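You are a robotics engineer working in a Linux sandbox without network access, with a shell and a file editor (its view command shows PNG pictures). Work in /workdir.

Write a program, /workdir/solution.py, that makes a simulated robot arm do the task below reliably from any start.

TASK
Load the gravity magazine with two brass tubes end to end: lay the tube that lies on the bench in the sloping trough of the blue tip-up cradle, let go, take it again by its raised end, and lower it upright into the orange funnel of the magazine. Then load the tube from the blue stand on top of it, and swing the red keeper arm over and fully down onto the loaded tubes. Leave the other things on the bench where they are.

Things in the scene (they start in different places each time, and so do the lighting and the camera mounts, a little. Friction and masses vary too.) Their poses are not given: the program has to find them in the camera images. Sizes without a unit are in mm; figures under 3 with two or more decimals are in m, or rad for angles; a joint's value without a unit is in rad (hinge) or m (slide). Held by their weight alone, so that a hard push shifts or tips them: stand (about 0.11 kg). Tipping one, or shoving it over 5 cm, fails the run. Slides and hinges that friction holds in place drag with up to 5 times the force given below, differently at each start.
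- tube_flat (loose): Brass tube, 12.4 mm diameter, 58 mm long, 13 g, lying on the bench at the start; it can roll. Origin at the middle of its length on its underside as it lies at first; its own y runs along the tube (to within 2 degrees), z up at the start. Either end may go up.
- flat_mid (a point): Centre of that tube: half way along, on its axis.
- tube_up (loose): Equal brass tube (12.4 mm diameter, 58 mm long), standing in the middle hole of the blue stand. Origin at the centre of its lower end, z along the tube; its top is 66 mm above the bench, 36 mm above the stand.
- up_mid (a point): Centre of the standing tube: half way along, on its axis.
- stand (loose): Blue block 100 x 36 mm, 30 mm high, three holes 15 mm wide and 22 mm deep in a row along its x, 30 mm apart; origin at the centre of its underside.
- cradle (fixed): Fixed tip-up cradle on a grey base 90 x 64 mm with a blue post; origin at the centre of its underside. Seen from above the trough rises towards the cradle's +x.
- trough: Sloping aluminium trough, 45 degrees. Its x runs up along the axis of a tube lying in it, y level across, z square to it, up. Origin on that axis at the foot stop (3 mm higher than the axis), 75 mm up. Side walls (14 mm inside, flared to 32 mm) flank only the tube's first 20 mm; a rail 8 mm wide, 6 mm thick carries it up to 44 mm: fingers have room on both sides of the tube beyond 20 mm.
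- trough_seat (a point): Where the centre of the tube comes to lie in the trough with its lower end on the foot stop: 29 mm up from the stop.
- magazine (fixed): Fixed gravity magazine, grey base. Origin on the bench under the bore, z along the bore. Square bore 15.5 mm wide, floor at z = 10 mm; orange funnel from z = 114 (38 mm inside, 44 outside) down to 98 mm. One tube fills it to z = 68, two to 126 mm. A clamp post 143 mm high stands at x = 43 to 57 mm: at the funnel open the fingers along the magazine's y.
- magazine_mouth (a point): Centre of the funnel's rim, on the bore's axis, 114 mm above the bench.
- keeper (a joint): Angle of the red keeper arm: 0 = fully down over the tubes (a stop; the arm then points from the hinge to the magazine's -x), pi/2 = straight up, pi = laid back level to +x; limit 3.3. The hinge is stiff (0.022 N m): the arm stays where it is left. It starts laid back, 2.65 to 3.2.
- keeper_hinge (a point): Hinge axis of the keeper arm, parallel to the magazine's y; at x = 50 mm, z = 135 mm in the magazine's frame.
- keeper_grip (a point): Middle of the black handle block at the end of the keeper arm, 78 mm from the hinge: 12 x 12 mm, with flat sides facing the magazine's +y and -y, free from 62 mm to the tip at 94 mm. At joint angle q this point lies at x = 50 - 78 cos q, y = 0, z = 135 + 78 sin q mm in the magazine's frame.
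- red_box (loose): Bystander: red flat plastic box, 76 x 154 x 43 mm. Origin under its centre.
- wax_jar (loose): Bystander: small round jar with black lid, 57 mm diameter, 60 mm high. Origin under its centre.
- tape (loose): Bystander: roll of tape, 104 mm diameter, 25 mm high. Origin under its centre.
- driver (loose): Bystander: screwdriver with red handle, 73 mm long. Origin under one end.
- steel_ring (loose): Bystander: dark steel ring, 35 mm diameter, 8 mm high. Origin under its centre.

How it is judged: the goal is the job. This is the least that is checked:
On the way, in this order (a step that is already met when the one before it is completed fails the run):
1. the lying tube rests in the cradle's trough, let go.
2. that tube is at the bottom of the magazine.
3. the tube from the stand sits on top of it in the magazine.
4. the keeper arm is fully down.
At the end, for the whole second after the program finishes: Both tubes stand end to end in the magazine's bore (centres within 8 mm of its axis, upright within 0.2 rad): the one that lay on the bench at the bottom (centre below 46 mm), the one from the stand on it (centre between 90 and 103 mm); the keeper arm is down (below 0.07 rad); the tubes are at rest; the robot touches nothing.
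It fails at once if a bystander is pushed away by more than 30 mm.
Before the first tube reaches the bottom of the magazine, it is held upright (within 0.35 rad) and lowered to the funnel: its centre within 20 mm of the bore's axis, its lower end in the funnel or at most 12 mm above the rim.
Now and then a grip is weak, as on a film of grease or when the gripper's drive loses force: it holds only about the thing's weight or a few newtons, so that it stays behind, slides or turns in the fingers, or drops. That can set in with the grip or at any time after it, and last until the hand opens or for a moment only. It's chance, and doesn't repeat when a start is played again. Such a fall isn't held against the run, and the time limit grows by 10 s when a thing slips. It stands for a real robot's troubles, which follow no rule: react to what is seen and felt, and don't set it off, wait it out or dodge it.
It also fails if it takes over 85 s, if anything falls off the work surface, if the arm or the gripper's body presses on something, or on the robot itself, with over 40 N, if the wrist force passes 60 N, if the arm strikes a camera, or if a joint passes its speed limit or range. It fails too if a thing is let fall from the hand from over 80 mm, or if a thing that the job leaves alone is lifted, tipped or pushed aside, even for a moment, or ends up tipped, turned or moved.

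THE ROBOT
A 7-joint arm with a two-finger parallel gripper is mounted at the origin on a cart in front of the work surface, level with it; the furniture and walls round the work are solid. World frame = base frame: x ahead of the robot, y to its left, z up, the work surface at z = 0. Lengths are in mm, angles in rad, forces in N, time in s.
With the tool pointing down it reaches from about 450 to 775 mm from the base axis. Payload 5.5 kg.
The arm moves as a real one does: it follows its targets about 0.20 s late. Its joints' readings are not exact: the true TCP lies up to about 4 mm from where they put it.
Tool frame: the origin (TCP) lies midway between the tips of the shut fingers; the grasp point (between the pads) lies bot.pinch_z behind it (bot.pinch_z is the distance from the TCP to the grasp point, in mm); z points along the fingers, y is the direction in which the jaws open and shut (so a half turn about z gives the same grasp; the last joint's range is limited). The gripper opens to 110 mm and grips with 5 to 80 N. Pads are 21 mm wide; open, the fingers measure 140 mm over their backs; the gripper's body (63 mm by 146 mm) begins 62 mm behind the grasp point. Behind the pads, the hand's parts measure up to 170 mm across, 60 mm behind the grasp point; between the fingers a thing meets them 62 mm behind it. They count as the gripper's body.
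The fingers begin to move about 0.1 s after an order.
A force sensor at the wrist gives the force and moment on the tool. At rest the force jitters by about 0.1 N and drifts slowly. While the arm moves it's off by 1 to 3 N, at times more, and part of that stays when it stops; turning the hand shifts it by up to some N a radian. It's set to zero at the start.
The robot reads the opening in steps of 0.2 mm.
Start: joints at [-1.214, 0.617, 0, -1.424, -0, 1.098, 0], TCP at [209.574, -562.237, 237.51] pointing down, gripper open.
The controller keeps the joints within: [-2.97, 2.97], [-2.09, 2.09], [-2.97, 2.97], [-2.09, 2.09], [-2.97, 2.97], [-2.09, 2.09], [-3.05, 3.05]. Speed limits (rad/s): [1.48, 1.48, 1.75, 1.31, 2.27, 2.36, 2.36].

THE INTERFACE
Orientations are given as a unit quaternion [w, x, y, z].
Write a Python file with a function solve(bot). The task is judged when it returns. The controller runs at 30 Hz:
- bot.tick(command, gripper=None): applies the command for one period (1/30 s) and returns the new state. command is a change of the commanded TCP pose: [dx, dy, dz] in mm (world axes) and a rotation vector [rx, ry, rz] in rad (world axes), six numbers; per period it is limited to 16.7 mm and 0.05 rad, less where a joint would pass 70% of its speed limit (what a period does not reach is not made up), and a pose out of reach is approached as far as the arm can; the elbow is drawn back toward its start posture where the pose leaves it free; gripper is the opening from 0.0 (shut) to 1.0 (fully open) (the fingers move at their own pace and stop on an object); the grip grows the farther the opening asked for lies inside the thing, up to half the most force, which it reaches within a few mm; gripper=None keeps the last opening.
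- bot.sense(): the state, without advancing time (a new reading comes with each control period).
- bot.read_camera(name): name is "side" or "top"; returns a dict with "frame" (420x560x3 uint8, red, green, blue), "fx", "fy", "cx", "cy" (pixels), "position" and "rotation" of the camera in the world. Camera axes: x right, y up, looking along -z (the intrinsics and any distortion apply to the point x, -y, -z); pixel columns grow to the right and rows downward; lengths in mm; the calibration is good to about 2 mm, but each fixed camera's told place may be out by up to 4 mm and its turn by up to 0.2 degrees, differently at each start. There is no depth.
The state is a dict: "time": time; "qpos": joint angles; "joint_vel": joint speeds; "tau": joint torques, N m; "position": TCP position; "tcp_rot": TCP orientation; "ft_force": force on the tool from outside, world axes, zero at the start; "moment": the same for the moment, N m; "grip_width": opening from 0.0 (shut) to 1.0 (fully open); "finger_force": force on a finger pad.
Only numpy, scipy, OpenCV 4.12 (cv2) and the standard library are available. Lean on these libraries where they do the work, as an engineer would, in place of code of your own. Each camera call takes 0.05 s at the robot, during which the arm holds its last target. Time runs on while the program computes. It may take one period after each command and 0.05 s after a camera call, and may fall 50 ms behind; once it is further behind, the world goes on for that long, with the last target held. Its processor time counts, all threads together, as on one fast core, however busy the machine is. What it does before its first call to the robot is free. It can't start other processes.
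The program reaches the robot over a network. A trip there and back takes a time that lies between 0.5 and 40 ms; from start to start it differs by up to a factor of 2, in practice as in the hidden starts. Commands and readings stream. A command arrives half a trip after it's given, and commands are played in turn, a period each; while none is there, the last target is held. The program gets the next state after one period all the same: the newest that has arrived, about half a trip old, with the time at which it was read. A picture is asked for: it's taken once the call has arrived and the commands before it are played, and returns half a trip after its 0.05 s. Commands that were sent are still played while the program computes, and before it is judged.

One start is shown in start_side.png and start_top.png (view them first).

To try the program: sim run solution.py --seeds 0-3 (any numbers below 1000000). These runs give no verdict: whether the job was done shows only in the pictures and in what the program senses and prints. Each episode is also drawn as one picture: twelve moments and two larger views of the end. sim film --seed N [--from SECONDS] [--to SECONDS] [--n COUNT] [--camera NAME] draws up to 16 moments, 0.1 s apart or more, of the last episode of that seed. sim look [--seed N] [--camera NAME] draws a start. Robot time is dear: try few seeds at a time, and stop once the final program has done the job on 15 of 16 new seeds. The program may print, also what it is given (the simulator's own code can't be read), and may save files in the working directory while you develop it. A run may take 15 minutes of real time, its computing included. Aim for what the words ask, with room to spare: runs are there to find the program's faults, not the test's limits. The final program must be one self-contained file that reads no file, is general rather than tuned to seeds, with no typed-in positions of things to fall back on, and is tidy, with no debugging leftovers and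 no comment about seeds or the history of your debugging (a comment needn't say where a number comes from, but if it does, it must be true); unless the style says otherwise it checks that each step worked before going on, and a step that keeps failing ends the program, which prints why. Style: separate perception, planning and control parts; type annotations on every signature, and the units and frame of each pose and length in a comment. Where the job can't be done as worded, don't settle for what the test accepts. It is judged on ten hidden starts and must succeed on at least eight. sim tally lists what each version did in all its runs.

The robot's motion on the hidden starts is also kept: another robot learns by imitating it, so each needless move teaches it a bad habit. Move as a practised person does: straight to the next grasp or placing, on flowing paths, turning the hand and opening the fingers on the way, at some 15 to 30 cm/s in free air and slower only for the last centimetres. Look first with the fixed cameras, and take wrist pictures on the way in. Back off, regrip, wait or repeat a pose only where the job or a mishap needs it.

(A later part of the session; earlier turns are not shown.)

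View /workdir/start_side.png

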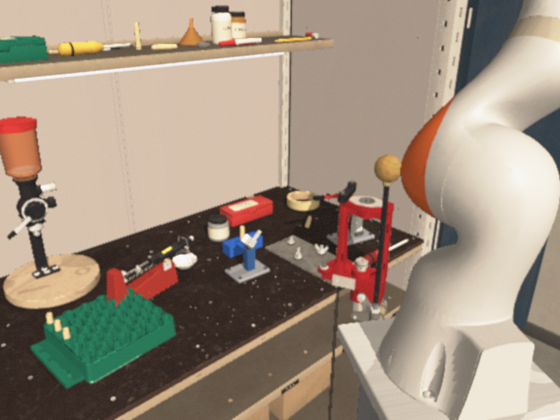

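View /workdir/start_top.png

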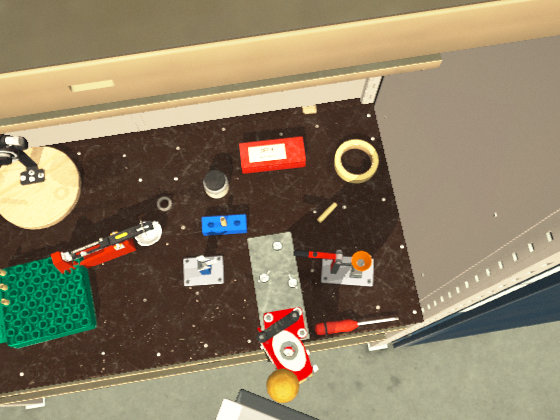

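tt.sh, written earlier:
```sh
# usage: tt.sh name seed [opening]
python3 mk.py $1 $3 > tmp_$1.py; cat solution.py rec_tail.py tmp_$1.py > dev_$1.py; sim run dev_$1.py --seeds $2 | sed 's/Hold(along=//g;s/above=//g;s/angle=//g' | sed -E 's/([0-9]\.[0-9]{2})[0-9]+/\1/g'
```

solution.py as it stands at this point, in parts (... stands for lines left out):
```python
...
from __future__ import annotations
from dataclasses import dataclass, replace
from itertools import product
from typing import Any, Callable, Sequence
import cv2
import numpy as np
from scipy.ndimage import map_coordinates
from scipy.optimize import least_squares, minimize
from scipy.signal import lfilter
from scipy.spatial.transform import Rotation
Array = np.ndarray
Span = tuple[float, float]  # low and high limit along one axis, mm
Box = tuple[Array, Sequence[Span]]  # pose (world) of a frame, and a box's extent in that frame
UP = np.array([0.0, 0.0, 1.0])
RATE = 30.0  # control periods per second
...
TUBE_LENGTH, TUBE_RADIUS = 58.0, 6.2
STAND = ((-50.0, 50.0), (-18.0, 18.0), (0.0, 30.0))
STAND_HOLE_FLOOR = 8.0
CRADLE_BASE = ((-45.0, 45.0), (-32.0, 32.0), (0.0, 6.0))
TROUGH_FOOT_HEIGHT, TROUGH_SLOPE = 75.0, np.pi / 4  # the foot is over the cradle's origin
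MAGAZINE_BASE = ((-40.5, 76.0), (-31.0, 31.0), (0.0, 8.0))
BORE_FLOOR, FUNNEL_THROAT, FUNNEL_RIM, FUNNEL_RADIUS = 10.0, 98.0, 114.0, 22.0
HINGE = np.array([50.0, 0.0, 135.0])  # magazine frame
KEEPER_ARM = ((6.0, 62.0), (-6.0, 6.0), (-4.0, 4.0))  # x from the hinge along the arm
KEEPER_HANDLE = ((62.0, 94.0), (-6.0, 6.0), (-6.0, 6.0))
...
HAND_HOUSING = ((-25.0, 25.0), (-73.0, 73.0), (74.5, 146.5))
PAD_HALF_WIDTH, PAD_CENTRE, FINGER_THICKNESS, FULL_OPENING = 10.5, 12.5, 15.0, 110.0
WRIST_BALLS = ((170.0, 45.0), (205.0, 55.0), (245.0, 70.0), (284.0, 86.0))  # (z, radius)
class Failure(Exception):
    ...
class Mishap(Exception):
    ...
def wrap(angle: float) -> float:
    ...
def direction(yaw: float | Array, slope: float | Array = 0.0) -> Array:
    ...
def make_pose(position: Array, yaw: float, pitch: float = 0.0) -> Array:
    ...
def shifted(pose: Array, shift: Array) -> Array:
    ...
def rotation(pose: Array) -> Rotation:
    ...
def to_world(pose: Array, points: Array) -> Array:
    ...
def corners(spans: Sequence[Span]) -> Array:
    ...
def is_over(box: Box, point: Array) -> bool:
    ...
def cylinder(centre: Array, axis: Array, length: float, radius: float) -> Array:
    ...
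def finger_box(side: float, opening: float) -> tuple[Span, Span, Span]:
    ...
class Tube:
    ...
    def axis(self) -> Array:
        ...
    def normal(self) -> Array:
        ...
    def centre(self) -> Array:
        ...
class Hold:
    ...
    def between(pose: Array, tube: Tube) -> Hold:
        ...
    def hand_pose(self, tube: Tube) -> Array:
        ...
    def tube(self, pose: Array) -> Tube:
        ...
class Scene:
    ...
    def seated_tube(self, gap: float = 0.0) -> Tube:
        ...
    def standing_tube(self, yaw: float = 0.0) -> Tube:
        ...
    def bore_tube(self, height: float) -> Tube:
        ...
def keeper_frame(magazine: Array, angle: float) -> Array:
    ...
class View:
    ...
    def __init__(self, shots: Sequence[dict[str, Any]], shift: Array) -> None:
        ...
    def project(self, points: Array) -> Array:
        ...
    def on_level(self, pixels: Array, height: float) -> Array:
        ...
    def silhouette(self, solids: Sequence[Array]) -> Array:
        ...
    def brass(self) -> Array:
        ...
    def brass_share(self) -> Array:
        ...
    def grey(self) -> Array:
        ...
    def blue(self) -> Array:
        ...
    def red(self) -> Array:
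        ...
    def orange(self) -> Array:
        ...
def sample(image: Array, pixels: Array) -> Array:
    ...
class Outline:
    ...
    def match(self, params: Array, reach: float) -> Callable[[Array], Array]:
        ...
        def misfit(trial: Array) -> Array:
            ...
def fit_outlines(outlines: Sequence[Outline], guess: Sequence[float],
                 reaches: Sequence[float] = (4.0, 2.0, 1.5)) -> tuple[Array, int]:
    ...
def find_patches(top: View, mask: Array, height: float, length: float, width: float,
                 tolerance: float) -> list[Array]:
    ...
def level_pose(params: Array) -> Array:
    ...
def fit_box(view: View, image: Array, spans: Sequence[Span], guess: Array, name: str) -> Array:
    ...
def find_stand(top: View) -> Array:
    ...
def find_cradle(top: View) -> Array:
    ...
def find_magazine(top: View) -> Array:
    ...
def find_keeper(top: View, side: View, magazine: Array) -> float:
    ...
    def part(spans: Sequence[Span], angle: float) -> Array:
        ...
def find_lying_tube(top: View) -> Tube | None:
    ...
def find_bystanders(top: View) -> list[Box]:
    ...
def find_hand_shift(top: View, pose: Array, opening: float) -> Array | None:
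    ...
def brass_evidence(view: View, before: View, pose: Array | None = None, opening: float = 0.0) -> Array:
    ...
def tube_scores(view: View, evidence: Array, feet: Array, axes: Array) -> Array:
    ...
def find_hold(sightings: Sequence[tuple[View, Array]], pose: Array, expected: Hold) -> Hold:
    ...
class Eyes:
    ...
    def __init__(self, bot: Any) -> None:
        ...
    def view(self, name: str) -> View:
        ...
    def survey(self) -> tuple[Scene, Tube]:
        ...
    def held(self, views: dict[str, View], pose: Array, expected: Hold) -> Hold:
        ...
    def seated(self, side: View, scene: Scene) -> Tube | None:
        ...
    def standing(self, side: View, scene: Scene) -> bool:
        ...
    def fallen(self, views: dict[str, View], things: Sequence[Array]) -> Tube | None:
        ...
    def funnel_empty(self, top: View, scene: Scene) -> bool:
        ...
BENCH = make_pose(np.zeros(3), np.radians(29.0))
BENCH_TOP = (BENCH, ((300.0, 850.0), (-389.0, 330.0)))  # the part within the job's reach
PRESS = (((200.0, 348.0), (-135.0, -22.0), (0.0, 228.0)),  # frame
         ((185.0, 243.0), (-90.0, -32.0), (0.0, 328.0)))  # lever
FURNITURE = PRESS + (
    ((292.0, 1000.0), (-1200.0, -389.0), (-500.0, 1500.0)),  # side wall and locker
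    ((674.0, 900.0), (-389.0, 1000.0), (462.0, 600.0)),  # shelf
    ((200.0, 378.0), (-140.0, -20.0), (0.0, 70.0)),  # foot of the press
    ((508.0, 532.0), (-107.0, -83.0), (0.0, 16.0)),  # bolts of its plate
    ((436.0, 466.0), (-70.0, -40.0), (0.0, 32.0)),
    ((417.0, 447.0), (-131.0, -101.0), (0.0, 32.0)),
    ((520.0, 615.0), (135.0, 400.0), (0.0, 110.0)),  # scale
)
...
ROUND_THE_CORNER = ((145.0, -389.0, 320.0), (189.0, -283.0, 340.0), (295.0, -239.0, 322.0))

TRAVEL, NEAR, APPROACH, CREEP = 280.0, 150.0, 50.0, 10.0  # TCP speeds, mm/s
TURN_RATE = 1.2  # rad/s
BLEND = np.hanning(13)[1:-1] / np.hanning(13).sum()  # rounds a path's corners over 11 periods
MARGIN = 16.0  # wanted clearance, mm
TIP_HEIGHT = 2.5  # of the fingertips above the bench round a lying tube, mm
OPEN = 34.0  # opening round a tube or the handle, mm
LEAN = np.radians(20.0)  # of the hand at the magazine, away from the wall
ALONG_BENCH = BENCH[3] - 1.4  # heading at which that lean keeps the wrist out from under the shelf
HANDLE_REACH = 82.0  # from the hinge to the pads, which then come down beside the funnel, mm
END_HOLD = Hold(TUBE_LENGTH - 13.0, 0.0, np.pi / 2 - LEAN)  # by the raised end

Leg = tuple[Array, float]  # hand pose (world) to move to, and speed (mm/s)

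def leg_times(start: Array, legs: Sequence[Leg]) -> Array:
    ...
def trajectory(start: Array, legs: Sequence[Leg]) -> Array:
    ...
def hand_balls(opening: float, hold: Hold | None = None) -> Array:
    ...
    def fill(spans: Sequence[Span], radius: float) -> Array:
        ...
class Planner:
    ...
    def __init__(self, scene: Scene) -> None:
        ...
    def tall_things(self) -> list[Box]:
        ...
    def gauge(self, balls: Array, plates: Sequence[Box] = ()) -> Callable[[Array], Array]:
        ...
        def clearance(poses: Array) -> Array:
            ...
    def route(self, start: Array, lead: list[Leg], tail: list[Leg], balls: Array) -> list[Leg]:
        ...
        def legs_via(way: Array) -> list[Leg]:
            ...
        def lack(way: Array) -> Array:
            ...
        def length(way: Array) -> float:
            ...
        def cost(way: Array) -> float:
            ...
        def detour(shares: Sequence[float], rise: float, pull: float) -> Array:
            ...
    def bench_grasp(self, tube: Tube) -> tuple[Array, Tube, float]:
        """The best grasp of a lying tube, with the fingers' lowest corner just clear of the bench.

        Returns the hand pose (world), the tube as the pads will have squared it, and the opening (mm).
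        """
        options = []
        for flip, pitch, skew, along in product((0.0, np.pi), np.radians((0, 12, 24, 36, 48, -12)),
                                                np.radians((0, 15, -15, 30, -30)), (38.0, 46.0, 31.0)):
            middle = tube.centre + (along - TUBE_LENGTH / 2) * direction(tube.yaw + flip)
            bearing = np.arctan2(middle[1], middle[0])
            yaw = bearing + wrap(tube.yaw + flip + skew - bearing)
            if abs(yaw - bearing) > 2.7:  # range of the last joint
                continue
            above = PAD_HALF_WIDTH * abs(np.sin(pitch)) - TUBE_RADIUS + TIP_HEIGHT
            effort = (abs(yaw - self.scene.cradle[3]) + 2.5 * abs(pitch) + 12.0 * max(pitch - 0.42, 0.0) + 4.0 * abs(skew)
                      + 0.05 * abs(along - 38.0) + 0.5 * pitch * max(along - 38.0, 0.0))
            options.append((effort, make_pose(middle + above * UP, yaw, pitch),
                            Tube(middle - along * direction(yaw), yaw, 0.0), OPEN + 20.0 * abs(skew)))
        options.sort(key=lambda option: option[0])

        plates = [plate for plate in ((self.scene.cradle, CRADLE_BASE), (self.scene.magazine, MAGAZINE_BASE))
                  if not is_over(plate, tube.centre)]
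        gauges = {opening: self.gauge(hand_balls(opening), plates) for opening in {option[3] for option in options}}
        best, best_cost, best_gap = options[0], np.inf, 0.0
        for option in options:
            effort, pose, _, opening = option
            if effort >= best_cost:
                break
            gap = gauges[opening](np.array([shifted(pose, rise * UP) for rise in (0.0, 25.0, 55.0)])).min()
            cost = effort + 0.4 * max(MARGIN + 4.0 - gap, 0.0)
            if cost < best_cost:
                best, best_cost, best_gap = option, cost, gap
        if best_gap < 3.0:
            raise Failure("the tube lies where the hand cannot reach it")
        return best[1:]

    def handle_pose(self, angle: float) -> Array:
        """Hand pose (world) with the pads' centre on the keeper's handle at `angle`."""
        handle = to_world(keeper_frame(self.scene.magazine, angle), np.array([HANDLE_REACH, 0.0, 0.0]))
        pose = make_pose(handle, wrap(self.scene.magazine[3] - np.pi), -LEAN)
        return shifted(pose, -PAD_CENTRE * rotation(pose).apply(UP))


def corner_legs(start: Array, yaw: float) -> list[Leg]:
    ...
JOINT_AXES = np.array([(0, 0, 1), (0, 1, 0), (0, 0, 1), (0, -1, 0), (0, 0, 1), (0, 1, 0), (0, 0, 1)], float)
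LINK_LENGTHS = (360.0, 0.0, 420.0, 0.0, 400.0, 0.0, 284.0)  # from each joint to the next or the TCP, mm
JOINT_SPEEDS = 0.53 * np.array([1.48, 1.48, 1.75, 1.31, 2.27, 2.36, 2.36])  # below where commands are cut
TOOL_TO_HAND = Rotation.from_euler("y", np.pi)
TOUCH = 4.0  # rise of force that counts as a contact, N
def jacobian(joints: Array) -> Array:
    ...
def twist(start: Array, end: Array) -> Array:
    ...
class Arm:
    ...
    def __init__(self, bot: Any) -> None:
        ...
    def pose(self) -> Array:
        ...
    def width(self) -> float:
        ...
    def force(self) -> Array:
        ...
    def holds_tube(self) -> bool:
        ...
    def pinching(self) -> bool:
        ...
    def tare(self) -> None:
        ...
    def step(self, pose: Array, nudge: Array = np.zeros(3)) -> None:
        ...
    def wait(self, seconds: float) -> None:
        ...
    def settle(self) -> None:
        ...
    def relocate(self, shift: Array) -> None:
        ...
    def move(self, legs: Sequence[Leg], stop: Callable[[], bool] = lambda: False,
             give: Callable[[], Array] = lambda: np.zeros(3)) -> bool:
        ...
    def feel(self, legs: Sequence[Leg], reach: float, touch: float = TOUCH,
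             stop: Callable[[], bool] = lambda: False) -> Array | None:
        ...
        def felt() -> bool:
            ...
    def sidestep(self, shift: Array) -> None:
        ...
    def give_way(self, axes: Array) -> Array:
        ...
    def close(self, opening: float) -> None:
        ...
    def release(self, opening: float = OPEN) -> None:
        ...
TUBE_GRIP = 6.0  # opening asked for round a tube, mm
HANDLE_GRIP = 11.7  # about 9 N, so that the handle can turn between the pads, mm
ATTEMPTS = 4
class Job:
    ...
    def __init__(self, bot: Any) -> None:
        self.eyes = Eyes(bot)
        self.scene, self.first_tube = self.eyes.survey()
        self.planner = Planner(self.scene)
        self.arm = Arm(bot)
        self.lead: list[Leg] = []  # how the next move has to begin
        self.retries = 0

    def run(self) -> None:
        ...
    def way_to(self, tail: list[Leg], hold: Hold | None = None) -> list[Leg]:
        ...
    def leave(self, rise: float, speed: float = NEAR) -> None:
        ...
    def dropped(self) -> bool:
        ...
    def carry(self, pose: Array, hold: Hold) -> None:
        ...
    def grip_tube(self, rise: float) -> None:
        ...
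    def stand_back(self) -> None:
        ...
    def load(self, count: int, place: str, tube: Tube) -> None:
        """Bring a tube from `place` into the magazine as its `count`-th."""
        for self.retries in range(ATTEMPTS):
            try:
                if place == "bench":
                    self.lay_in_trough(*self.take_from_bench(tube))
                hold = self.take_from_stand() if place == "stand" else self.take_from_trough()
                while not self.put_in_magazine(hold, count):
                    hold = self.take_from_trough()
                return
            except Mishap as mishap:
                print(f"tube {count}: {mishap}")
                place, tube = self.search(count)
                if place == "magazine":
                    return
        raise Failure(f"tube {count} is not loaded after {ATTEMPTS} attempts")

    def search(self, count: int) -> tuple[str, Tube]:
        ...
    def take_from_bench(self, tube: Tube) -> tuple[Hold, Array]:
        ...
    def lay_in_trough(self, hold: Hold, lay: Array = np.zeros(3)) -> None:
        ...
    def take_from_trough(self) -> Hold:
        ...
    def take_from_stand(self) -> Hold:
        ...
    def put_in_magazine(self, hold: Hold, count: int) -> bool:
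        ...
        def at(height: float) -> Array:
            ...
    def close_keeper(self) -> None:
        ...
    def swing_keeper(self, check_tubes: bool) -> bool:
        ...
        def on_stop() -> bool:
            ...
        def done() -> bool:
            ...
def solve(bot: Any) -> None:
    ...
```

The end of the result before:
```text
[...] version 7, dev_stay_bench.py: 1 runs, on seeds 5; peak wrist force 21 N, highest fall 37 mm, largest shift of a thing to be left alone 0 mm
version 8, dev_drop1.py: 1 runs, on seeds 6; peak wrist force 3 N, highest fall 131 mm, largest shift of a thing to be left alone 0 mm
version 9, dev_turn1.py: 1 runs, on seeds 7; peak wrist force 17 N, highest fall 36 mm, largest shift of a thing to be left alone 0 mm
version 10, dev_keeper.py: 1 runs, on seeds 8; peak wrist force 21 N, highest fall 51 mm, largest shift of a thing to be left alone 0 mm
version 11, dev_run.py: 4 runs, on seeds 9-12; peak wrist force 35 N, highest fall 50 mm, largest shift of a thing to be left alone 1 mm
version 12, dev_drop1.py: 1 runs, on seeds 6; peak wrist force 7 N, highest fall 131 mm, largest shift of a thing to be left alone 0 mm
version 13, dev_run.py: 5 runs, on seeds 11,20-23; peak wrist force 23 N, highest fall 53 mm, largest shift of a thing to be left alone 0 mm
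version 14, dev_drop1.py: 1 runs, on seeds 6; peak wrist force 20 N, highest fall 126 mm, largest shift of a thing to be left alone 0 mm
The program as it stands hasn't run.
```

```bash
cd /workdir && sed -n '1030,$p' solution.py; sed -n 775,782p solution.py
```

```text
                    return
        raise Failure(f"tube {count} is not loaded after {ATTEMPTS} attempts")

    def search(self, count: int) -> tuple[str, Tube]:
        """Where the `count`-th tube has got to."""
        over_funnel = np.linalg.norm(self.arm.pose[:2] - self.scene.magazine[:2]) < 50.0
        self.arm.release()
        for stood_back in (False, True):
            if stood_back:
                self.stand_back()
            side = self.eyes.view("side")
            if count == 2 and self.eyes.standing(side, self.scene):
                self.scene.stand_loaded = True
                return "stand", self.scene.standing_tube()
            if tube := self.eyes.seated(side, self.scene):
                return "trough", tube
        things = [to_world(pose, corners(spans)) for pose, spans in self.planner.tall_things()]
        previous = None
        for _ in range(12):
            top = self.eyes.view("top")
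            tube = find_lying_tube(top) or self.eyes.fallen({"top": top, "side": self.eyes.view("side")}, things)
            if tube is None and over_funnel and self.eyes.funnel_empty(top, self.scene) == (count == 1):
                return "magazine", self.scene.bore_tube(BORE_FLOOR + (count - 1) * TUBE_LENGTH)
            if tube and previous and np.linalg.norm(tube.centre - previous.centre) < 2.5:  # no longer rolling
                return "bench", tube
            previous = tube
            self.arm.wait(0.3)
        raise Failure(f"tube {count} is not to be seen at rest anywhere")

    def take_from_bench(self, tube: Tube) -> tuple[Hold, Array]:
        """Pick up a lying tube; return the hold and the way (world) the tube's axis lay."""
        arm = self.arm
        pose, squared, arm.jaw_target = self.planner.bench_grasp(tube)
        hold = Hold.between(pose, squared)
        slow = 12.0 if self.retries else 3.5  # a dropped tube may lie on a plate, mm
        legs = [(shifted(pose, 55 * UP), TRAVEL), (shifted(pose, (slow + 12) * UP), NEAR),
                (shifted(pose, slow * UP), APPROACH)]
        # Leaning pads reach down beside the tube with a corner only, so they go on until they touch.
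        further = TIP_HEIGHT + 3.5 if self.retries or pose[4] else 0.0
        legs.append((shifted(pose, -further * UP), 0.6 * CREEP))
        if arm.feel(self.way_to(legs), further + slow + 4) is not None:
            hold = replace(hold, above=hold.above - TIP_HEIGHT + 0.5)
        self.grip_tube(55.0)
        return hold, squared.axis

    def lay_in_trough(self, hold: Hold, lay: Array = np.zeros(3)) -> None:
        """Lay the held tube in the trough and let go.

        `lay` is the world direction in which an error of the hand's place shifted the grasp along the tube.
        """
        arm, seat = self.arm, self.scene.seated_tube(gap=6.0)
        over = replace(seat, foot=seat.foot + 22 * seat.axis + 36 * seat.normal)
        for _ in range(2):
            hold = replace(hold, angle=min(hold.angle, END_HOLD.angle + 0.1))  # the rest turns as it is laid
            self.carry(hold.hand_pose(over), hold)
            views = {name: self.eyes.view(name) for name in ("top", "side")}
            shift = find_hand_shift(views["top"], arm.pose, arm.width)
            if shift is not None:
                arm.relocate(shift)
                hold, lay = replace(hold, along=hold.along + shift @ lay), np.zeros(3)
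            hold, expected = self.eyes.held(views, arm.pose, hold), hold
            if abs(hold.angle - expected.angle) < 0.15:
                break
            print("the tube has turned in the fingers")

        pose = replace(hold, angle=arm.target[4] + TROUGH_SLOPE).hand_pose(seat)
        pose = shifted(pose, 0.5 * seat.normal + max(27.0 - hold.along, 0.0) * seat.axis)  # pads clear of the walls
        across = direction(seat.yaw + np.pi / 2)
        legs = [(shifted(pose, 18 * seat.normal + 3 * seat.axis), NEAR),
                (shifted(pose, 8 * seat.normal), APPROACH), (pose, CREEP)]
        for _ in range(8):
            force = arm.feel(legs, 20.0, stop=self.dropped)
            print("DBG lay", force, (arm.pose[:3] - pose[:3]) @ seat.normal)
            height = (arm.pose[:3] - pose[:3]) @ seat.normal
            if force is None or height < 2.0:
                break
            if abs(force @ across) > 0.3 * np.linalg.norm(force):  # on a side wall's flare
                arm.sidestep(1.3 * np.sign(force @ across) * across)
            elif height > 8.0:  # on top of the foot stop
                pose = shifted(pose, 3.0 * seat.axis)
                arm.move([(shifted(arm.target, 3.0 * seat.axis), APPROACH)])
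            else:
                break
            legs = [(pose, CREEP)]
        arm.release()
        self.lead = [(shifted(arm.target, 6 * seat.normal), APPROACH)]

    def take_from_trough(self) -> Hold:
        """Take the tube in the trough by its raised end."""
        arm, tube = self.arm, self.scene.seated_tube()
        pose = END_HOLD.hand_pose(tube)
        if np.linalg.norm(arm.target[:3] - pose[:3]) < 35:  # the open fingers turn round the tube's end
            halfway = shifted((arm.target + pose) / 2, 14 * tube.axis + 4 * tube.normal)
            legs, self.lead = [(halfway, NEAR), (pose, NEAR)], []
        else:
            legs = self.way_to([(shifted(pose, 45 * UP), TRAVEL), (pose, NEAR)])
        arm.move(legs)
        arm.settle()
        tube = self.eyes.seated(self.eyes.view("side"), self.scene)
        if tube is None:
            self.leave(45.0)
            raise Mishap("the tube is not in the trough")
        shift = find_hand_shift(self.eyes.view("top"), arm.pose, arm.width)
        if shift is not None:
            arm.relocate(shift)
        if np.linalg.norm(END_HOLD.hand_pose(tube)[:3] - arm.target[:3]) > 2.5:
            arm.move([(END_HOLD.hand_pose(tube), APPROACH)])
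        self.grip_tube(50.0)
        return Hold.between(arm.pose, tube)

    def take_from_stand(self) -> Hold:
        """Take the standing tube by its top, the hand leaning along the bench to clear the shelf."""
        arm, tube = self.arm, self.scene.standing_tube(ALONG_BENCH)
        pose = END_HOLD.hand_pose(tube)
        arm.jaw_target = OPEN
        arm.move(self.way_to([(shifted(pose, 36 * UP), TRAVEL), (shifted(pose, 10 * UP), NEAR), (pose, APPROACH)]))
        self.grip_tube(46.0)
        self.scene.stand_loaded = False
        return Hold.between(arm.pose, tube)

    def put_in_magazine(self, hold: Hold, count: int) -> bool:
        """Lower the held tube into the bore and let go; if it is held too badly, lay it in the trough."""
        arm, scene = self.arm, self.scene
        self.carry(hold.hand_pose(scene.bore_tube(FUNNEL_RIM + 50)), hold)
        hold = self.eyes.held({"side": self.eyes.view("side")}, arm.pose, hold)
        if abs(hold.angle - END_HOLD.angle) > 0.25 or hold.along < 39.0:
            print("the tube has slipped in the fingers")
            self.lay_in_trough(hold)
            return False

        # The fingers stop just above the rim, and the tube just above what it will stand on.
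        fingers = FUNNEL_RIM + 4.5 + PAD_HALF_WIDTH * abs(np.cos(hold.angle))
        lowest = max(fingers - hold.along, BORE_FLOOR + (count - 1) * TUBE_LENGTH + 3.5)

        def at(height: float) -> Array:
            return hold.hand_pose(scene.bore_tube(height))

        legs = [(at(FUNNEL_RIM + 10), NEAR), (at(FUNNEL_THROAT + 7), APPROACH)]
        for _ in range(12):
            height = hold.tube(arm.target).foot[2]
            if height > FUNNEL_THROAT - 4:
                legs.append((at(FUNNEL_THROAT - 4), 1.3 * CREEP))
            force = arm.feel(legs + [(at(lowest), 2.5 * CREEP)], FUNNEL_RIM - lowest, 7.0, self.dropped)
            height = hold.tube(arm.pose).foot[2]
            print("DBG insert", force, height)
            if force is None or height < lowest + 4.0:
                break
            arm.sidestep(1.4 * np.r_[force[:2], 0.0] / max(np.linalg.norm(force[:2]), 1.0))
            legs = []
        else:
            raise Failure("the tube jams in the funnel")
        lost = self.dropped()
        arm.release()
        self.leave(30.0)
        if lost:
            raise Mishap("the tube slipped out of the hand over the funnel")
        return True

    # The keeper

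    def close_keeper(self) -> None:
        for attempt in range(ATTEMPTS):
            if self.swing_keeper(check_tubes=attempt == 0):
                return
            print("the keeper was not felt to reach its stop")
            self.stand_back()
            self.scene.keeper_angle = find_keeper(self.eyes.view("top"), self.eyes.view("side"), self.scene.magazine)
        raise Failure(f"the keeper is not down after {ATTEMPTS} attempts")

    def swing_keeper(self, check_tubes: bool) -> bool:
        """Swing the keeper over by its handle; True if it was felt to come down on its stop."""
        arm, scene, pose_at = self.arm, self.scene, self.planner.handle_pose
        start = scene.keeper_angle + 0.018 * scene.keeper_angle  # the handle creeps back by this as it turns in the pads
        pose = pose_at(start)
        arm.jaw_target = OPEN
        arm.move(self.way_to([(shifted(pose, 42 * UP), TRAVEL), (pose, NEAR)]))
        if check_tubes and self.eyes.funnel_empty(self.eyes.view("top"), scene):
            raise Failure("the second tube does not stand on the first")
        arm.settle()
        arm.close(HANDLE_GRIP)

        def on_stop() -> bool:
            return arm.pose[2] < pose_at(0.12)[2] and arm.force[2] > 7.0

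        slack = 0  # periods since the pads last felt the handle

        def done() -> bool:
            nonlocal slack
            slack = 0 if arm.pinching() else slack + 1
            return slack > 5 or on_stop()

        jaws = direction(pose[3] + np.pi / 2)[None]
        arc = [(pose_at(angle), NEAR) for angle in np.linspace(start, 0.2, 16) if angle < start]
        arm.move(arc + [(pose_at(0.05), APPROACH), (pose_at(-0.16), 2 * CREEP)], done, lambda: arm.give_way(jaws))
        down = on_stop()
        print("DBG keeper", arm.force, arm.pose[2] - pose_at(0.0)[2], slack)
        if down:
            arm.step(arm.pose)
        arm.release()
        self.leave(45.0)
        return down


def solve(bot: Any) -> None:
    try:
        Job(bot).run()
    except Failure as failure:
        print(f"stopped: {failure}")
    else:
        print("both tubes are loaded and the keeper is down")
# ------------------------------------------------------------------------------------------------
# Control
# ------------------------------------------------------------------------------------------------

JOINT_AXES = np.array([(0, 0, 1), (0, 1, 0), (0, 0, 1), (0, -1, 0), (0, 0, 1), (0, 1, 0), (0, 0, 1)], float)
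LINK_LENGTHS = (360.0, 0.0, 420.0, 0.0, 400.0, 0.0, 284.0)  # from each joint to the next or the TCP, mm
JOINT_SPEEDS = 0.53 * np.array([1.48, 1.48, 1.75, 1.31, 2.27, 2.36, 2.36])  # below where commands are cut
TOOL_TO_HAND = Rotation.from_euler("y", np.pi)
```

```bash
cd /workdir && ls -lt data/run_* | head -30; cat pv.py; cat > al.py <<'E'
import sys,pickle,glob,numpy as np
import solution as S
np.set_printoptions(precision=2,suppress=True,linewidth=200)
for f in sorted(glob.glob('data/run_*.pkl')):
    try: log,pics,sc,sh=pickle.load(open(f,'rb'))
    except Exception as e: print(f,e); continue
    print(f,[(n,round(t,1)) for n,c,p,t in pics][:14])
E
python3 al.py
```

```text
-rw-r--r-- 1 agent agent  7801261 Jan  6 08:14 data/run_203.58.pkl
-rw-r--r-- 1 agent agent  7062481 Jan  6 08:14 data/run_219.04.pkl
-rw-r--r-- 1 agent agent  7037254 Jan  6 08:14 data/run_223.71.pkl
-rw-r--r-- 1 agent agent  7022258 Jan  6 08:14 data/run_226.37.pkl
-rw-r--r-- 1 agent agent 11164676 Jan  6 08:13 data/run_205.06.pkl
-rw-r--r-- 1 agent agent  7064574 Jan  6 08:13 data/run_198.41.pkl
-rw-r--r-- 1 agent agent  7342401 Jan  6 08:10 data/run_208.86.pkl
-rw-r--r-- 1 agent agent  7308836 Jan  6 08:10 data/run_192.73.pkl
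-rw-r--r-- 1 agent agent  7304479 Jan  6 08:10 data/run_202.04.pkl
-rw-r--r-- 1 agent agent  8552946 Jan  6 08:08 data/run_195.31.pkl
-rw-r--r-- 1 agent agent 10066587 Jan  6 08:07 data/run_222.65.pkl
-rw-r--r-- 1 agent agent 10085115 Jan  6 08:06 data/run_196.40.pkl
-rw-r--r-- 1 agent agent  7033143 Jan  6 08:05 data/run_205.34.pkl
-rw-r--r-- 1 agent agent  7048101 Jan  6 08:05 data/run_222.61.pkl
-rw-r--r-- 1 agent agent  7026688 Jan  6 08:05 data/run_220.83.pkl
-rw-r--r-- 1 agent agent  1602921 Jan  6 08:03 data/run_218.58.pkl
from dev import *
import sys
T=[]
for r in sys.argv[1:]:
  log,pics,sc,sh=pickle.load(open(f'data/run_{r}.pkl','rb'))
  for n,c,p,t in pics[2:]:
    P=p[:3]
    if n=='top' and np.linalg.norm(P[:2]-sc['cradle'][:2])>60: P=sc['magazine'][:3]+[0,20,114]
    u,v=proj(c,P)[0].astype(int);w=32
    im=cv2.resize(cv2.getRectSubPix(c['frame'],(2*w,2*w),(float(u)-.5,float(v)-.5)),None,fx=5,fy=5,interpolation=cv2.INTER_CUBIC)
    cv2.putText(im,f'{r} {n} {t:.1f}',(3,15),0,.6,(0,255,0),2);T.append(im)
while len(T)%6:T.append(T[0]*0)
save('c',np.vstack([np.hstack(T[i:i+6]) for i in range(0,len(T),6)]))
data/run_192.73.pkl [('top', 0), ('side', 0), ('top', 8.2), ('side', 8.2), ('side', 12.6), ('top', 12.6), ('side', 15.4), ('side', 30.0), ('top', 40.9)]
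data/run_195.31.pkl [('top', 0), ('side', 0), ('top', 8.1), ('side', 8.1), ('side', 12.7), ('top', 12.7), ('side', 15.5), ('side', 23.3), ('top', 27.7), ('top', 32.2), ('side', 32.2)]
data/run_196.40.pkl [('top', 0), ('side', 0), ('side', 6.8), ('side', 9.5), ('top', 9.5), ('top', 10.0), ('top', 18.7), ('side', 18.7), ('side', 23.2), ('top', 23.2), ('side', 26.1), ('side', 34.2), ('top', 39.1)]
data/run_198.41.pkl [('top', 0), ('side', 0), ('top', 10.1), ('side', 10.1), ('side', 13.9), ('top', 13.9), ('side', 16.8), ('side', 24.9), ('top', 30.1)]
data/run_202.04.pkl [('top', 0), ('side', 0), ('top', 8.3), ('side', 8.3), ('side', 12.6), ('top', 12.6), ('side', 15.5), ('side', 29.9), ('top', 40.7)]
data/run_203.58.pkl [('top', 0), ('side', 0), ('top', 9.1), ('side', 9.1), ('side', 13.1), ('top', 13.1), ('side', 16.0), ('side', 22.7), ('side', 26.5), ('top', 30.9)]
data/run_205.06.pkl [('top', 0), ('side', 0), ('side', 8.5), ('side', 10.8), ('top', 10.8), ('side', 10.8), ('top', 11.3), ('side', 11.3), ('top', 21.8), ('side', 21.8), ('side', 25.3), ('side', 25.4), ('side', 28.2), ('top', 28.2)]
data/run_205.34.pkl [('top', 0), ('side', 0), ('top', 8.0), ('side', 8.0), ('side', 12.3), ('top', 12.3), ('side', 15.2), ('side', 23.4), ('top', 27.8)]
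data/run_208.86.pkl [('top', 0), ('side', 0), ('top', 8.8), ('side', 8.8), ('side', 13.1), ('top', 13.1), ('side', 16.1), ('side', 31.0), ('top', 42.2)]
data/run_218.58.pkl [('top', 0), ('side', 0)]
data/run_219.04.pkl [('top', 0), ('side', 0), ('top', 9.9), ('side', 9.9), ('side', 14.0), ('top', 14.0), ('side', 16.9), ('side', 25.0), ('top', 29.4)]
data/run_220.83.pkl [('top', 0), ('side', 0), ('top', 7.9), ('side', 7.9), ('side', 12.1), ('top', 12.1), ('side', 15.1), ('side', 23.3), ('top', 27.6)]
data/run_222.61.pkl [('top', 0), ('side', 0), ('top', 8.2), ('side', 8.2), ('side', 12.6), ('top', 12.6), ('side', 15.5), ('side', 23.6), ('top', 28.6)]
data/run_222.65.pkl [('top', 0), ('side', 0), ('side', 7.1), ('side', 9.6), ('top', 9.6), ('top', 10.1), ('top', 18.9), ('side', 18.9), ('side', 23.1), ('top', 23.1), ('side', 25.9), ('side', 33.9), ('top', 38.1)]
data/run_223.71.pkl [('top', 0), ('side', 0), ('top', 8.4), ('side', 8.4), ('side', 12.7), ('top', 12.7), ('side', 15.7), ('side', 23.9), ('top', 28.3)]
data/run_226.37.pkl [('top', 0), ('side', 0), ('top', 8.4), ('side', 8.4), ('side', 12.3), ('top', 12.3), ('side', 15.3), ('side', 23.3), ('top', 27.6)]
```

```bash
cd /workdir && cat > al.py <<'E'
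import sys,pickle,glob,numpy as np
import solution as S
np.set_printoptions(precision=2,suppress=True,linewidth=220)
for f in sorted(glob.glob('data/run_*.pkl')):
    log,pics,sc,sh=pickle.load(open(f,'rb'))
    first={n:S.View([c],sh[n]) for n,c,p,t in pics[:2]}
    for i in range(2,len(pics)-1):
        n,c,p,t=pics[i]
        if n=='top' and pics[i+1][0]=='side' and np.linalg.norm(p[:2]-sc['cradle'][:2])<80 and p[2]>120:
            views={k:S.View([cc],sh[k]) for k,cc,_,_ in pics[i:i+2]}
            shift=S.find_hand_shift(views['top'],p,12.4)
            pose=S.shifted(p,shift) if shift is not None else p
            scn=S.Scene(**sc);seat=scn.seated_tube(6);over=S.replace(seat,foot=seat.foot+22*seat.axis+36*seat.normal)
            h=S.Hold.between(p,over)
            print(f,round(t,1),np.array([h.along,h.above,h.angle]))
            d=np.arange(-10,15,2.)
            for k,v in views.items():
                ev=S.brass_evidence(v,first[k],pose,12.4)
                r=[]
                for dd in d:
                    ts=[S.Hold(h.along+dd,h.above+a,h.angle+b).tube(pose) for a in(-2,0,2) for b in (-.07,0,.07)]
                    r.append(S.tube_scores(v,ev,np.array([x.foot for x in ts]),np.array([x.axis for x in ts])).max())
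                print('  ',k[:3],np.array(r),d[np.argmax(r)])
            break
E
python3 al.py | grep -v DBG
```

```text
data/run_192.73.pkl 8.2 [38.8  -4.08  0.  ]
   top [0.4  0.41 0.4  0.39 0.37 0.35 0.33 0.3  0.28 0.25 0.22 0.2  0.17] -8.0
   sid [0.25 0.32 0.38 0.43 0.46 0.46 0.43 0.39 0.35 0.32 0.28 0.25 0.23] -2.0
data/run_195.31.pkl 8.1 [38.42 -2.29 -0.21]
   top [0.51 0.5  0.48 0.46 0.44 0.41 0.38 0.36 0.33 0.3  0.28 0.25 0.22] -10.0
   sid [0.27 0.34 0.39 0.42 0.43 0.4  0.35 0.3  0.25 0.22 0.19 0.16 0.15] -2.0
data/run_196.40.pkl 18.7 [38.45 -5.29  0.  ]
   top [0.29 0.32 0.34 0.35 0.35 0.34 0.32 0.3  0.27 0.24 0.22 0.19 0.16] -4.0
   sid [0.23 0.27 0.3  0.33 0.36 0.37 0.37 0.35 0.31 0.28 0.25 0.21 0.18] 0.0
data/run_198.41.pkl 10.1 [38.22 -1.79  0.42]
   top [0.37 0.36 0.35 0.33 0.32 0.29 0.26 0.24 0.21 0.18 0.15 0.13 0.1 ] -10.0
   sid [0.3  0.34 0.37 0.4  0.41 0.4  0.37 0.33 0.3  0.27 0.23 0.2  0.17] -2.0
data/run_202.04.pkl 8.3 [38.39 -4.27  0.  ]
   top [0.35 0.37 0.37 0.37 0.35 0.34 0.31 0.28 0.25 0.23 0.2  0.17 0.15] -6.0
   sid [0.21 0.22 0.23 0.23 0.22 0.22 0.21 0.2  0.18 0.16 0.13 0.1  0.07] -6.0
data/run_203.58.pkl 9.1 [38.82 -4.06  0.21]
   top [0.31 0.33 0.33 0.32 0.31 0.29 0.27 0.24 0.21 0.19 0.16 0.13 0.1 ] -8.0
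   sid [0.32 0.35 0.38 0.42 0.44 0.46 0.45 0.43 0.4  0.36 0.33 0.29 0.26] 0.0
data/run_205.06.pkl 21.8 [46.16 -4.06  0.22]
   top [-0.05 -0.02  0.01  0.04  0.06  0.08  0.09  0.09  0.09  0.07  0.06  0.04  0.03] 2.0
   sid [0.42 0.45 0.49 0.52 0.56 0.59 0.62 0.66 0.69 0.7  0.7  0.67 0.64] 10.0
data/run_205.34.pkl 8.0 [38.38 -4.44  0.  ]
   top [0.43 0.43 0.42 0.4  0.38 0.36 0.33 0.31 0.28 0.25 0.22 0.2  0.17] -10.0
   sid [0.31 0.36 0.4  0.42 0.41 0.39 0.34 0.3  0.26 0.22 0.19 0.15 0.12] -4.0
data/run_208.86.pkl 8.8 [38.48 -2.03  0.21]
   top [0.47 0.45 0.43 0.41 0.39 0.36 0.34 0.31 0.29 0.26 0.23 0.2  0.18] -10.0
   sid [0.27 0.3  0.32 0.31 0.28 0.25 0.21 0.18 0.15 0.11 0.08 0.04 0.01] -6.0
data/run_219.04.pkl 9.9 [38.86 -3.33  0.21]
   top [0.2  0.23 0.26 0.28 0.29 0.28 0.27 0.26 0.23 0.21 0.18 0.15 0.13] -2.0
   sid [0.34 0.37 0.41 0.44 0.47 0.51 0.54 0.57 0.58 0.58 0.57 0.56 0.56] 6.0
data/run_220.83.pkl 7.9 [38.51 -4.41  0.  ]
   top [0.36 0.39 0.41 0.42 0.4  0.39 0.37 0.35 0.32 0.3  0.27 0.24 0.22] -4.0
   sid [0.24 0.27 0.3  0.34 0.37 0.41 0.44 0.45 0.45 0.42 0.39 0.36 0.32] 4.0
data/run_222.61.pkl 8.2 [38.7  -4.09  0.  ]
   top [0.43 0.43 0.42 0.4  0.38 0.36 0.33 0.3  0.28 0.25 0.22 0.2  0.17] -8.0
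   sid [0.26 0.3  0.33 0.35 0.37 0.37 0.35 0.32 0.29 0.25 0.22 0.19 0.15] -2.0
data/run_222.65.pkl 18.9 [38.46 -5.27  0.  ]
   top [0.4  0.42 0.4  0.39 0.37 0.34 0.31 0.29 0.26 0.23 0.2  0.18 0.15] -8.0
   sid [0.27 0.3  0.34 0.37 0.4  0.43 0.44 0.42 0.4  0.36 0.33 0.29 0.26] 2.0
data/run_223.71.pkl 8.4 [38.58 -4.43  0.  ]
   top [0.46 0.46 0.44 0.43 0.4  0.38 0.35 0.33 0.3  0.27 0.25 0.22 0.2 ] -10.0
   sid [0.17 0.24 0.3  0.36 0.4  0.4  0.37 0.34 0.31 0.3  0.29 0.29 0.27] -2.0
data/run_226.37.pkl 8.4 [38.56 -4.35  0.  ]
   top [0.42 0.43 0.43 0.42 0.41 0.39 0.37 0.34 0.32 0.29 0.26 0.24 0.21] -8.0
   sid [0.21 0.25 0.29 0.33 0.36 0.37 0.35 0.32 0.28 0.25 0.21 0.18 0.14] 0.0
```

```bash
cd /workdir && cat ed.py - > e1.py <<'E'
between('''        for _ in range(8):
            force = arm.feel(legs, 20.0''','''        arm.release()
        self.lead = [(shifted(arm.target, 6''','''        backed = 0.0  # up the trough, to get off the foot stop, mm
        for _ in range(8):
            force = arm.feel(legs, 20.0, stop=self.dropped)
            print("DBG lay", force, (arm.pose[:3] - pose[:3]) @ seat.normal)
            height = (arm.pose[:3] - pose[:3]) @ seat.normal
            if force is None or height < 2.0:
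                break
            if abs(force @ across) > 0.3 * np.linalg.norm(force):  # on a side wall's flare
                arm.sidestep(1.3 * np.sign(force @ across) * across)
            elif height > 4.5 and not backed:  # perhaps on top of the foot stop
                backed = 10.0
                pose = shifted(pose, backed * seat.axis)
                arm.move([(shifted(arm.target, backed * seat.axis + seat.normal), APPROACH)])
            else:
                break
            legs = [(pose, CREEP)]
        if backed:
            arm.feel([(shifted(arm.target, -backed * seat.axis), CREEP)], 2 * backed, stop=self.dropped)
''')
between('''        for self.retries in range''','''            except Mishap as mishap''','''        for attempt in range(ATTEMPTS):
            try:
                if place == "bench":
                    self.lay_in_trough(*self.take_from_bench(tube, fallen=attempt > 0))
                hold = self.take_from_stand() if place == "stand" else self.take_from_trough()
                if self.put_in_magazine(hold, count):
                    return
                place = "trough"
''')
rep('''        self.retries = 0
''','')
rep('def take_from_bench(self, tube: Tube) ->','def take_from_bench(self, tube: Tube, fallen: bool) ->')
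rep('slow = 12.0 if self.retries else 3.5  # a dropped tube','slow = 12.0 if fallen else 3.5  # a fallen tube')
rep('if self.retries or pose[4]','if fallen or pose[4]')
between('''        gauges = {opening: self.gauge''','''    def handle_pose''','''        for avoided in (plates, []):  # if need be, a fingertip comes to rest on a plate
            gauges = {opening: self.gauge(hand_balls(opening), avoided) for opening in {o[3] for o in options}}
            best, best_cost = None, np.inf
            for effort, pose, squared, opening in options:
                if effort >= best_cost:
                    break
                gap = gauges[opening](np.array([shifted(pose, rise * UP) for rise in (0.0, 25.0, 55.0)])).min()
                cost = effort + 0.4 * max(MARGIN + 4.0 - gap, 0.0)
                if gap >= 3.0 and cost < best_cost:
                    best, best_cost = (pose, squared, opening), cost
            if best is not None:
                return best
        raise Failure("the tube lies where the hand cannot reach it")

''')
between('''            effort = (abs(yaw''','''        options.sort''','''            effort = (abs(yaw - self.scene.cradle[3]) + 2.5 * abs(pitch) + 12.0 * max(pitch - 0.42, 0.0)
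                      + 4.0 * abs(skew) + 0.05 * abs(along - 38.0) + 0.5 * pitch * max(along - 38.0, 0.0))
            pose, squared = make_pose(middle + above * UP, yaw, pitch), Tube(middle - along * direction(yaw), yaw, 0.0)
            options.append((effort, pose, squared, OPEN + 20.0 * abs(skew)))
            if not skew:
                options.append((effort + 3.0, pose, squared, NARROW))
''')
rep('''OPEN = 34.0  # opening round a tube or the handle, mm
''','''OPEN, NARROW = 34.0, 23.0  # opening round a tube or the handle, and where room is short, mm
''')
rep('''        start = scene.keeper_angle + 0.018 * scene.keeper_angle  # the handle creeps back by this as it turns in the pads
''','''        start = 1.018 * scene.keeper_angle  # the handle creeps back by the excess as it turns in the pads
''')
done()
E
python3 e1.py; sh tt.sh drop1 6; sh tt.sh drop2 30
```

```text
seed 6: ran (49.38 s, 0.69 s of it while the program computed)
  peaks (forces smoothed over 0.04 s; joint_speed as a share of its limit): {'wrist_N': 19.91, 'joint_speed': 0.62}
  printed:
    [7.6] TAMPER drop1
    [8.2] tube 1: the tube slipped out of the hand
    [8.5] DBG seated [-1. -1. -1. -1. -1. -1. -1. -1.]
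    [10.8] DBG seated [-1. -1. -1. -1. -1. -1. -1. -1.]
    [10.8] DBG fallen [564.52 125.38   6.2 ] 1.48 [577.21 119.46   6.2 ] 2.70
    [10.8] DBG fallen [531.88 141.44   6.2 ] 1.47 [577.2  120.31   6.2 ] 2.70
    [11.3] DBG fallen [564.32 125.29   6.2 ] 1.48 [577.   119.38   6.2 ] 2.70
    [11.3] DBG fallen [531.81 141.69   6.2 ] 1.47 [576.28 118.74   6.2 ] 2.70
    [21.6] DBG hand shift [-2.63 -1.45] 111
    [21.6] DBG hold (43.25), (-3.51), (0.20)) (53.25), (-4.0), (0.20)) 0.77 0.67
    [22.9] DBG lay [-1.51  2.35  4.87] 5.72
    [24.8] DBG lay None 0.24
    [28.2] DBG seated [0.93 0.9  0.85 0.79 0.72 0.66 0.6  0.53]
    [28.2] DBG hand shift [ 1.11 -0.8 ] 71
    [31.1] DBG hold (45.91), (-0.91), (1.22)) (45.91), (0.0), (1.22)) 0.43 0.43
    [33.9] DBG insert None 76.67
    [39.3] DBG hold (45.01), (0.00), (1.22)) (45.01), (0.0), (1.22)) 0.44 0.44
    [42.1] DBG insert None 77.55
    [43.7] DBG funnel [194 183] [ 0 22]
    [46.9] DBG keeper [-1.51  1.74 10.25] -2.30 0
    [48.0] both tubes are loaded and the keeper is down
    /workdir/data/run_205.06.pkl
seed 6 drawn, picture: /workdir/pics/film_52_6.png
1 run
seed 30: ran (49.82 s)
  peaks (forces smoothed over 0.04 s; joint_speed as a share of its limit): {'wrist_N': 16.46, 'joint_speed': 0.68}
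  printed:
    [8.4] DBG hand shift [-5.82 -4.74] 105
    [8.4] DBG hold (35.46), (-3.69), (0.0)) (35.46), (-2.0), (0.06)) 0.68 0.66
    [10.3] DBG lay None 0.17
    [12.7] DBG seated [0.76 0.72 0.66 0.6  0.54 0.48 0.42 0.36]
    [12.7] DBG hand shift [-0.63  0.51] 58
    [15.6] DBG hold (44.24), (0.40), (1.21)) (46.24), (0.0), (1.28)) 0.48 0.48
    [18.3] DBG insert None 78.38
    [22.1] TAMPER drop2
    [22.6] tube 2: the tube slipped out of the hand
    [22.9] DBG standing 33.14 7.38
    [22.9] DBG seated [-1. -1. -1. -1. -1. -1. -1. -1.]
    [24.9] DBG standing 33.14 7.70
    [24.9] DBG seated [-1. -1. -1. -1. -1. -1. -1. -1.]
    [33.0] DBG hand shift [-0.36  0.76] 77
    [33.0] DBG hold (30.15), (-1.42), (0.41)) (28.15), (0.0), (0.41)) 0.66 0.66
    [34.9] DBG lay None 0.22
    [36.8] DBG seated [0.81 0.78 0.72 0.65 0.6  0.54 0.47 0.41]
    [36.8] DBG hand shift [ 0.29 -1.06] 71
    [39.7] DBG hold (45.74), (-0.73), (1.22)) (47.74), (-2.0), (1.22)) 0.53 0.53
    [42.4] DBG insert None 76.94
    [44.0] DBG funnel [203 193] [ 4 37]
    [47.3] DBG keeper [-2.83  2.29 10.21] -1.72 0
    [48.5] both tubes are loaded and the keeper is down
    /workdir/data/run_187.64.pkl
seed 30 drawn, picture: /workdir/pics/film_53_30.png
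1 run
```

View /workdir/pics/film_53_30.png

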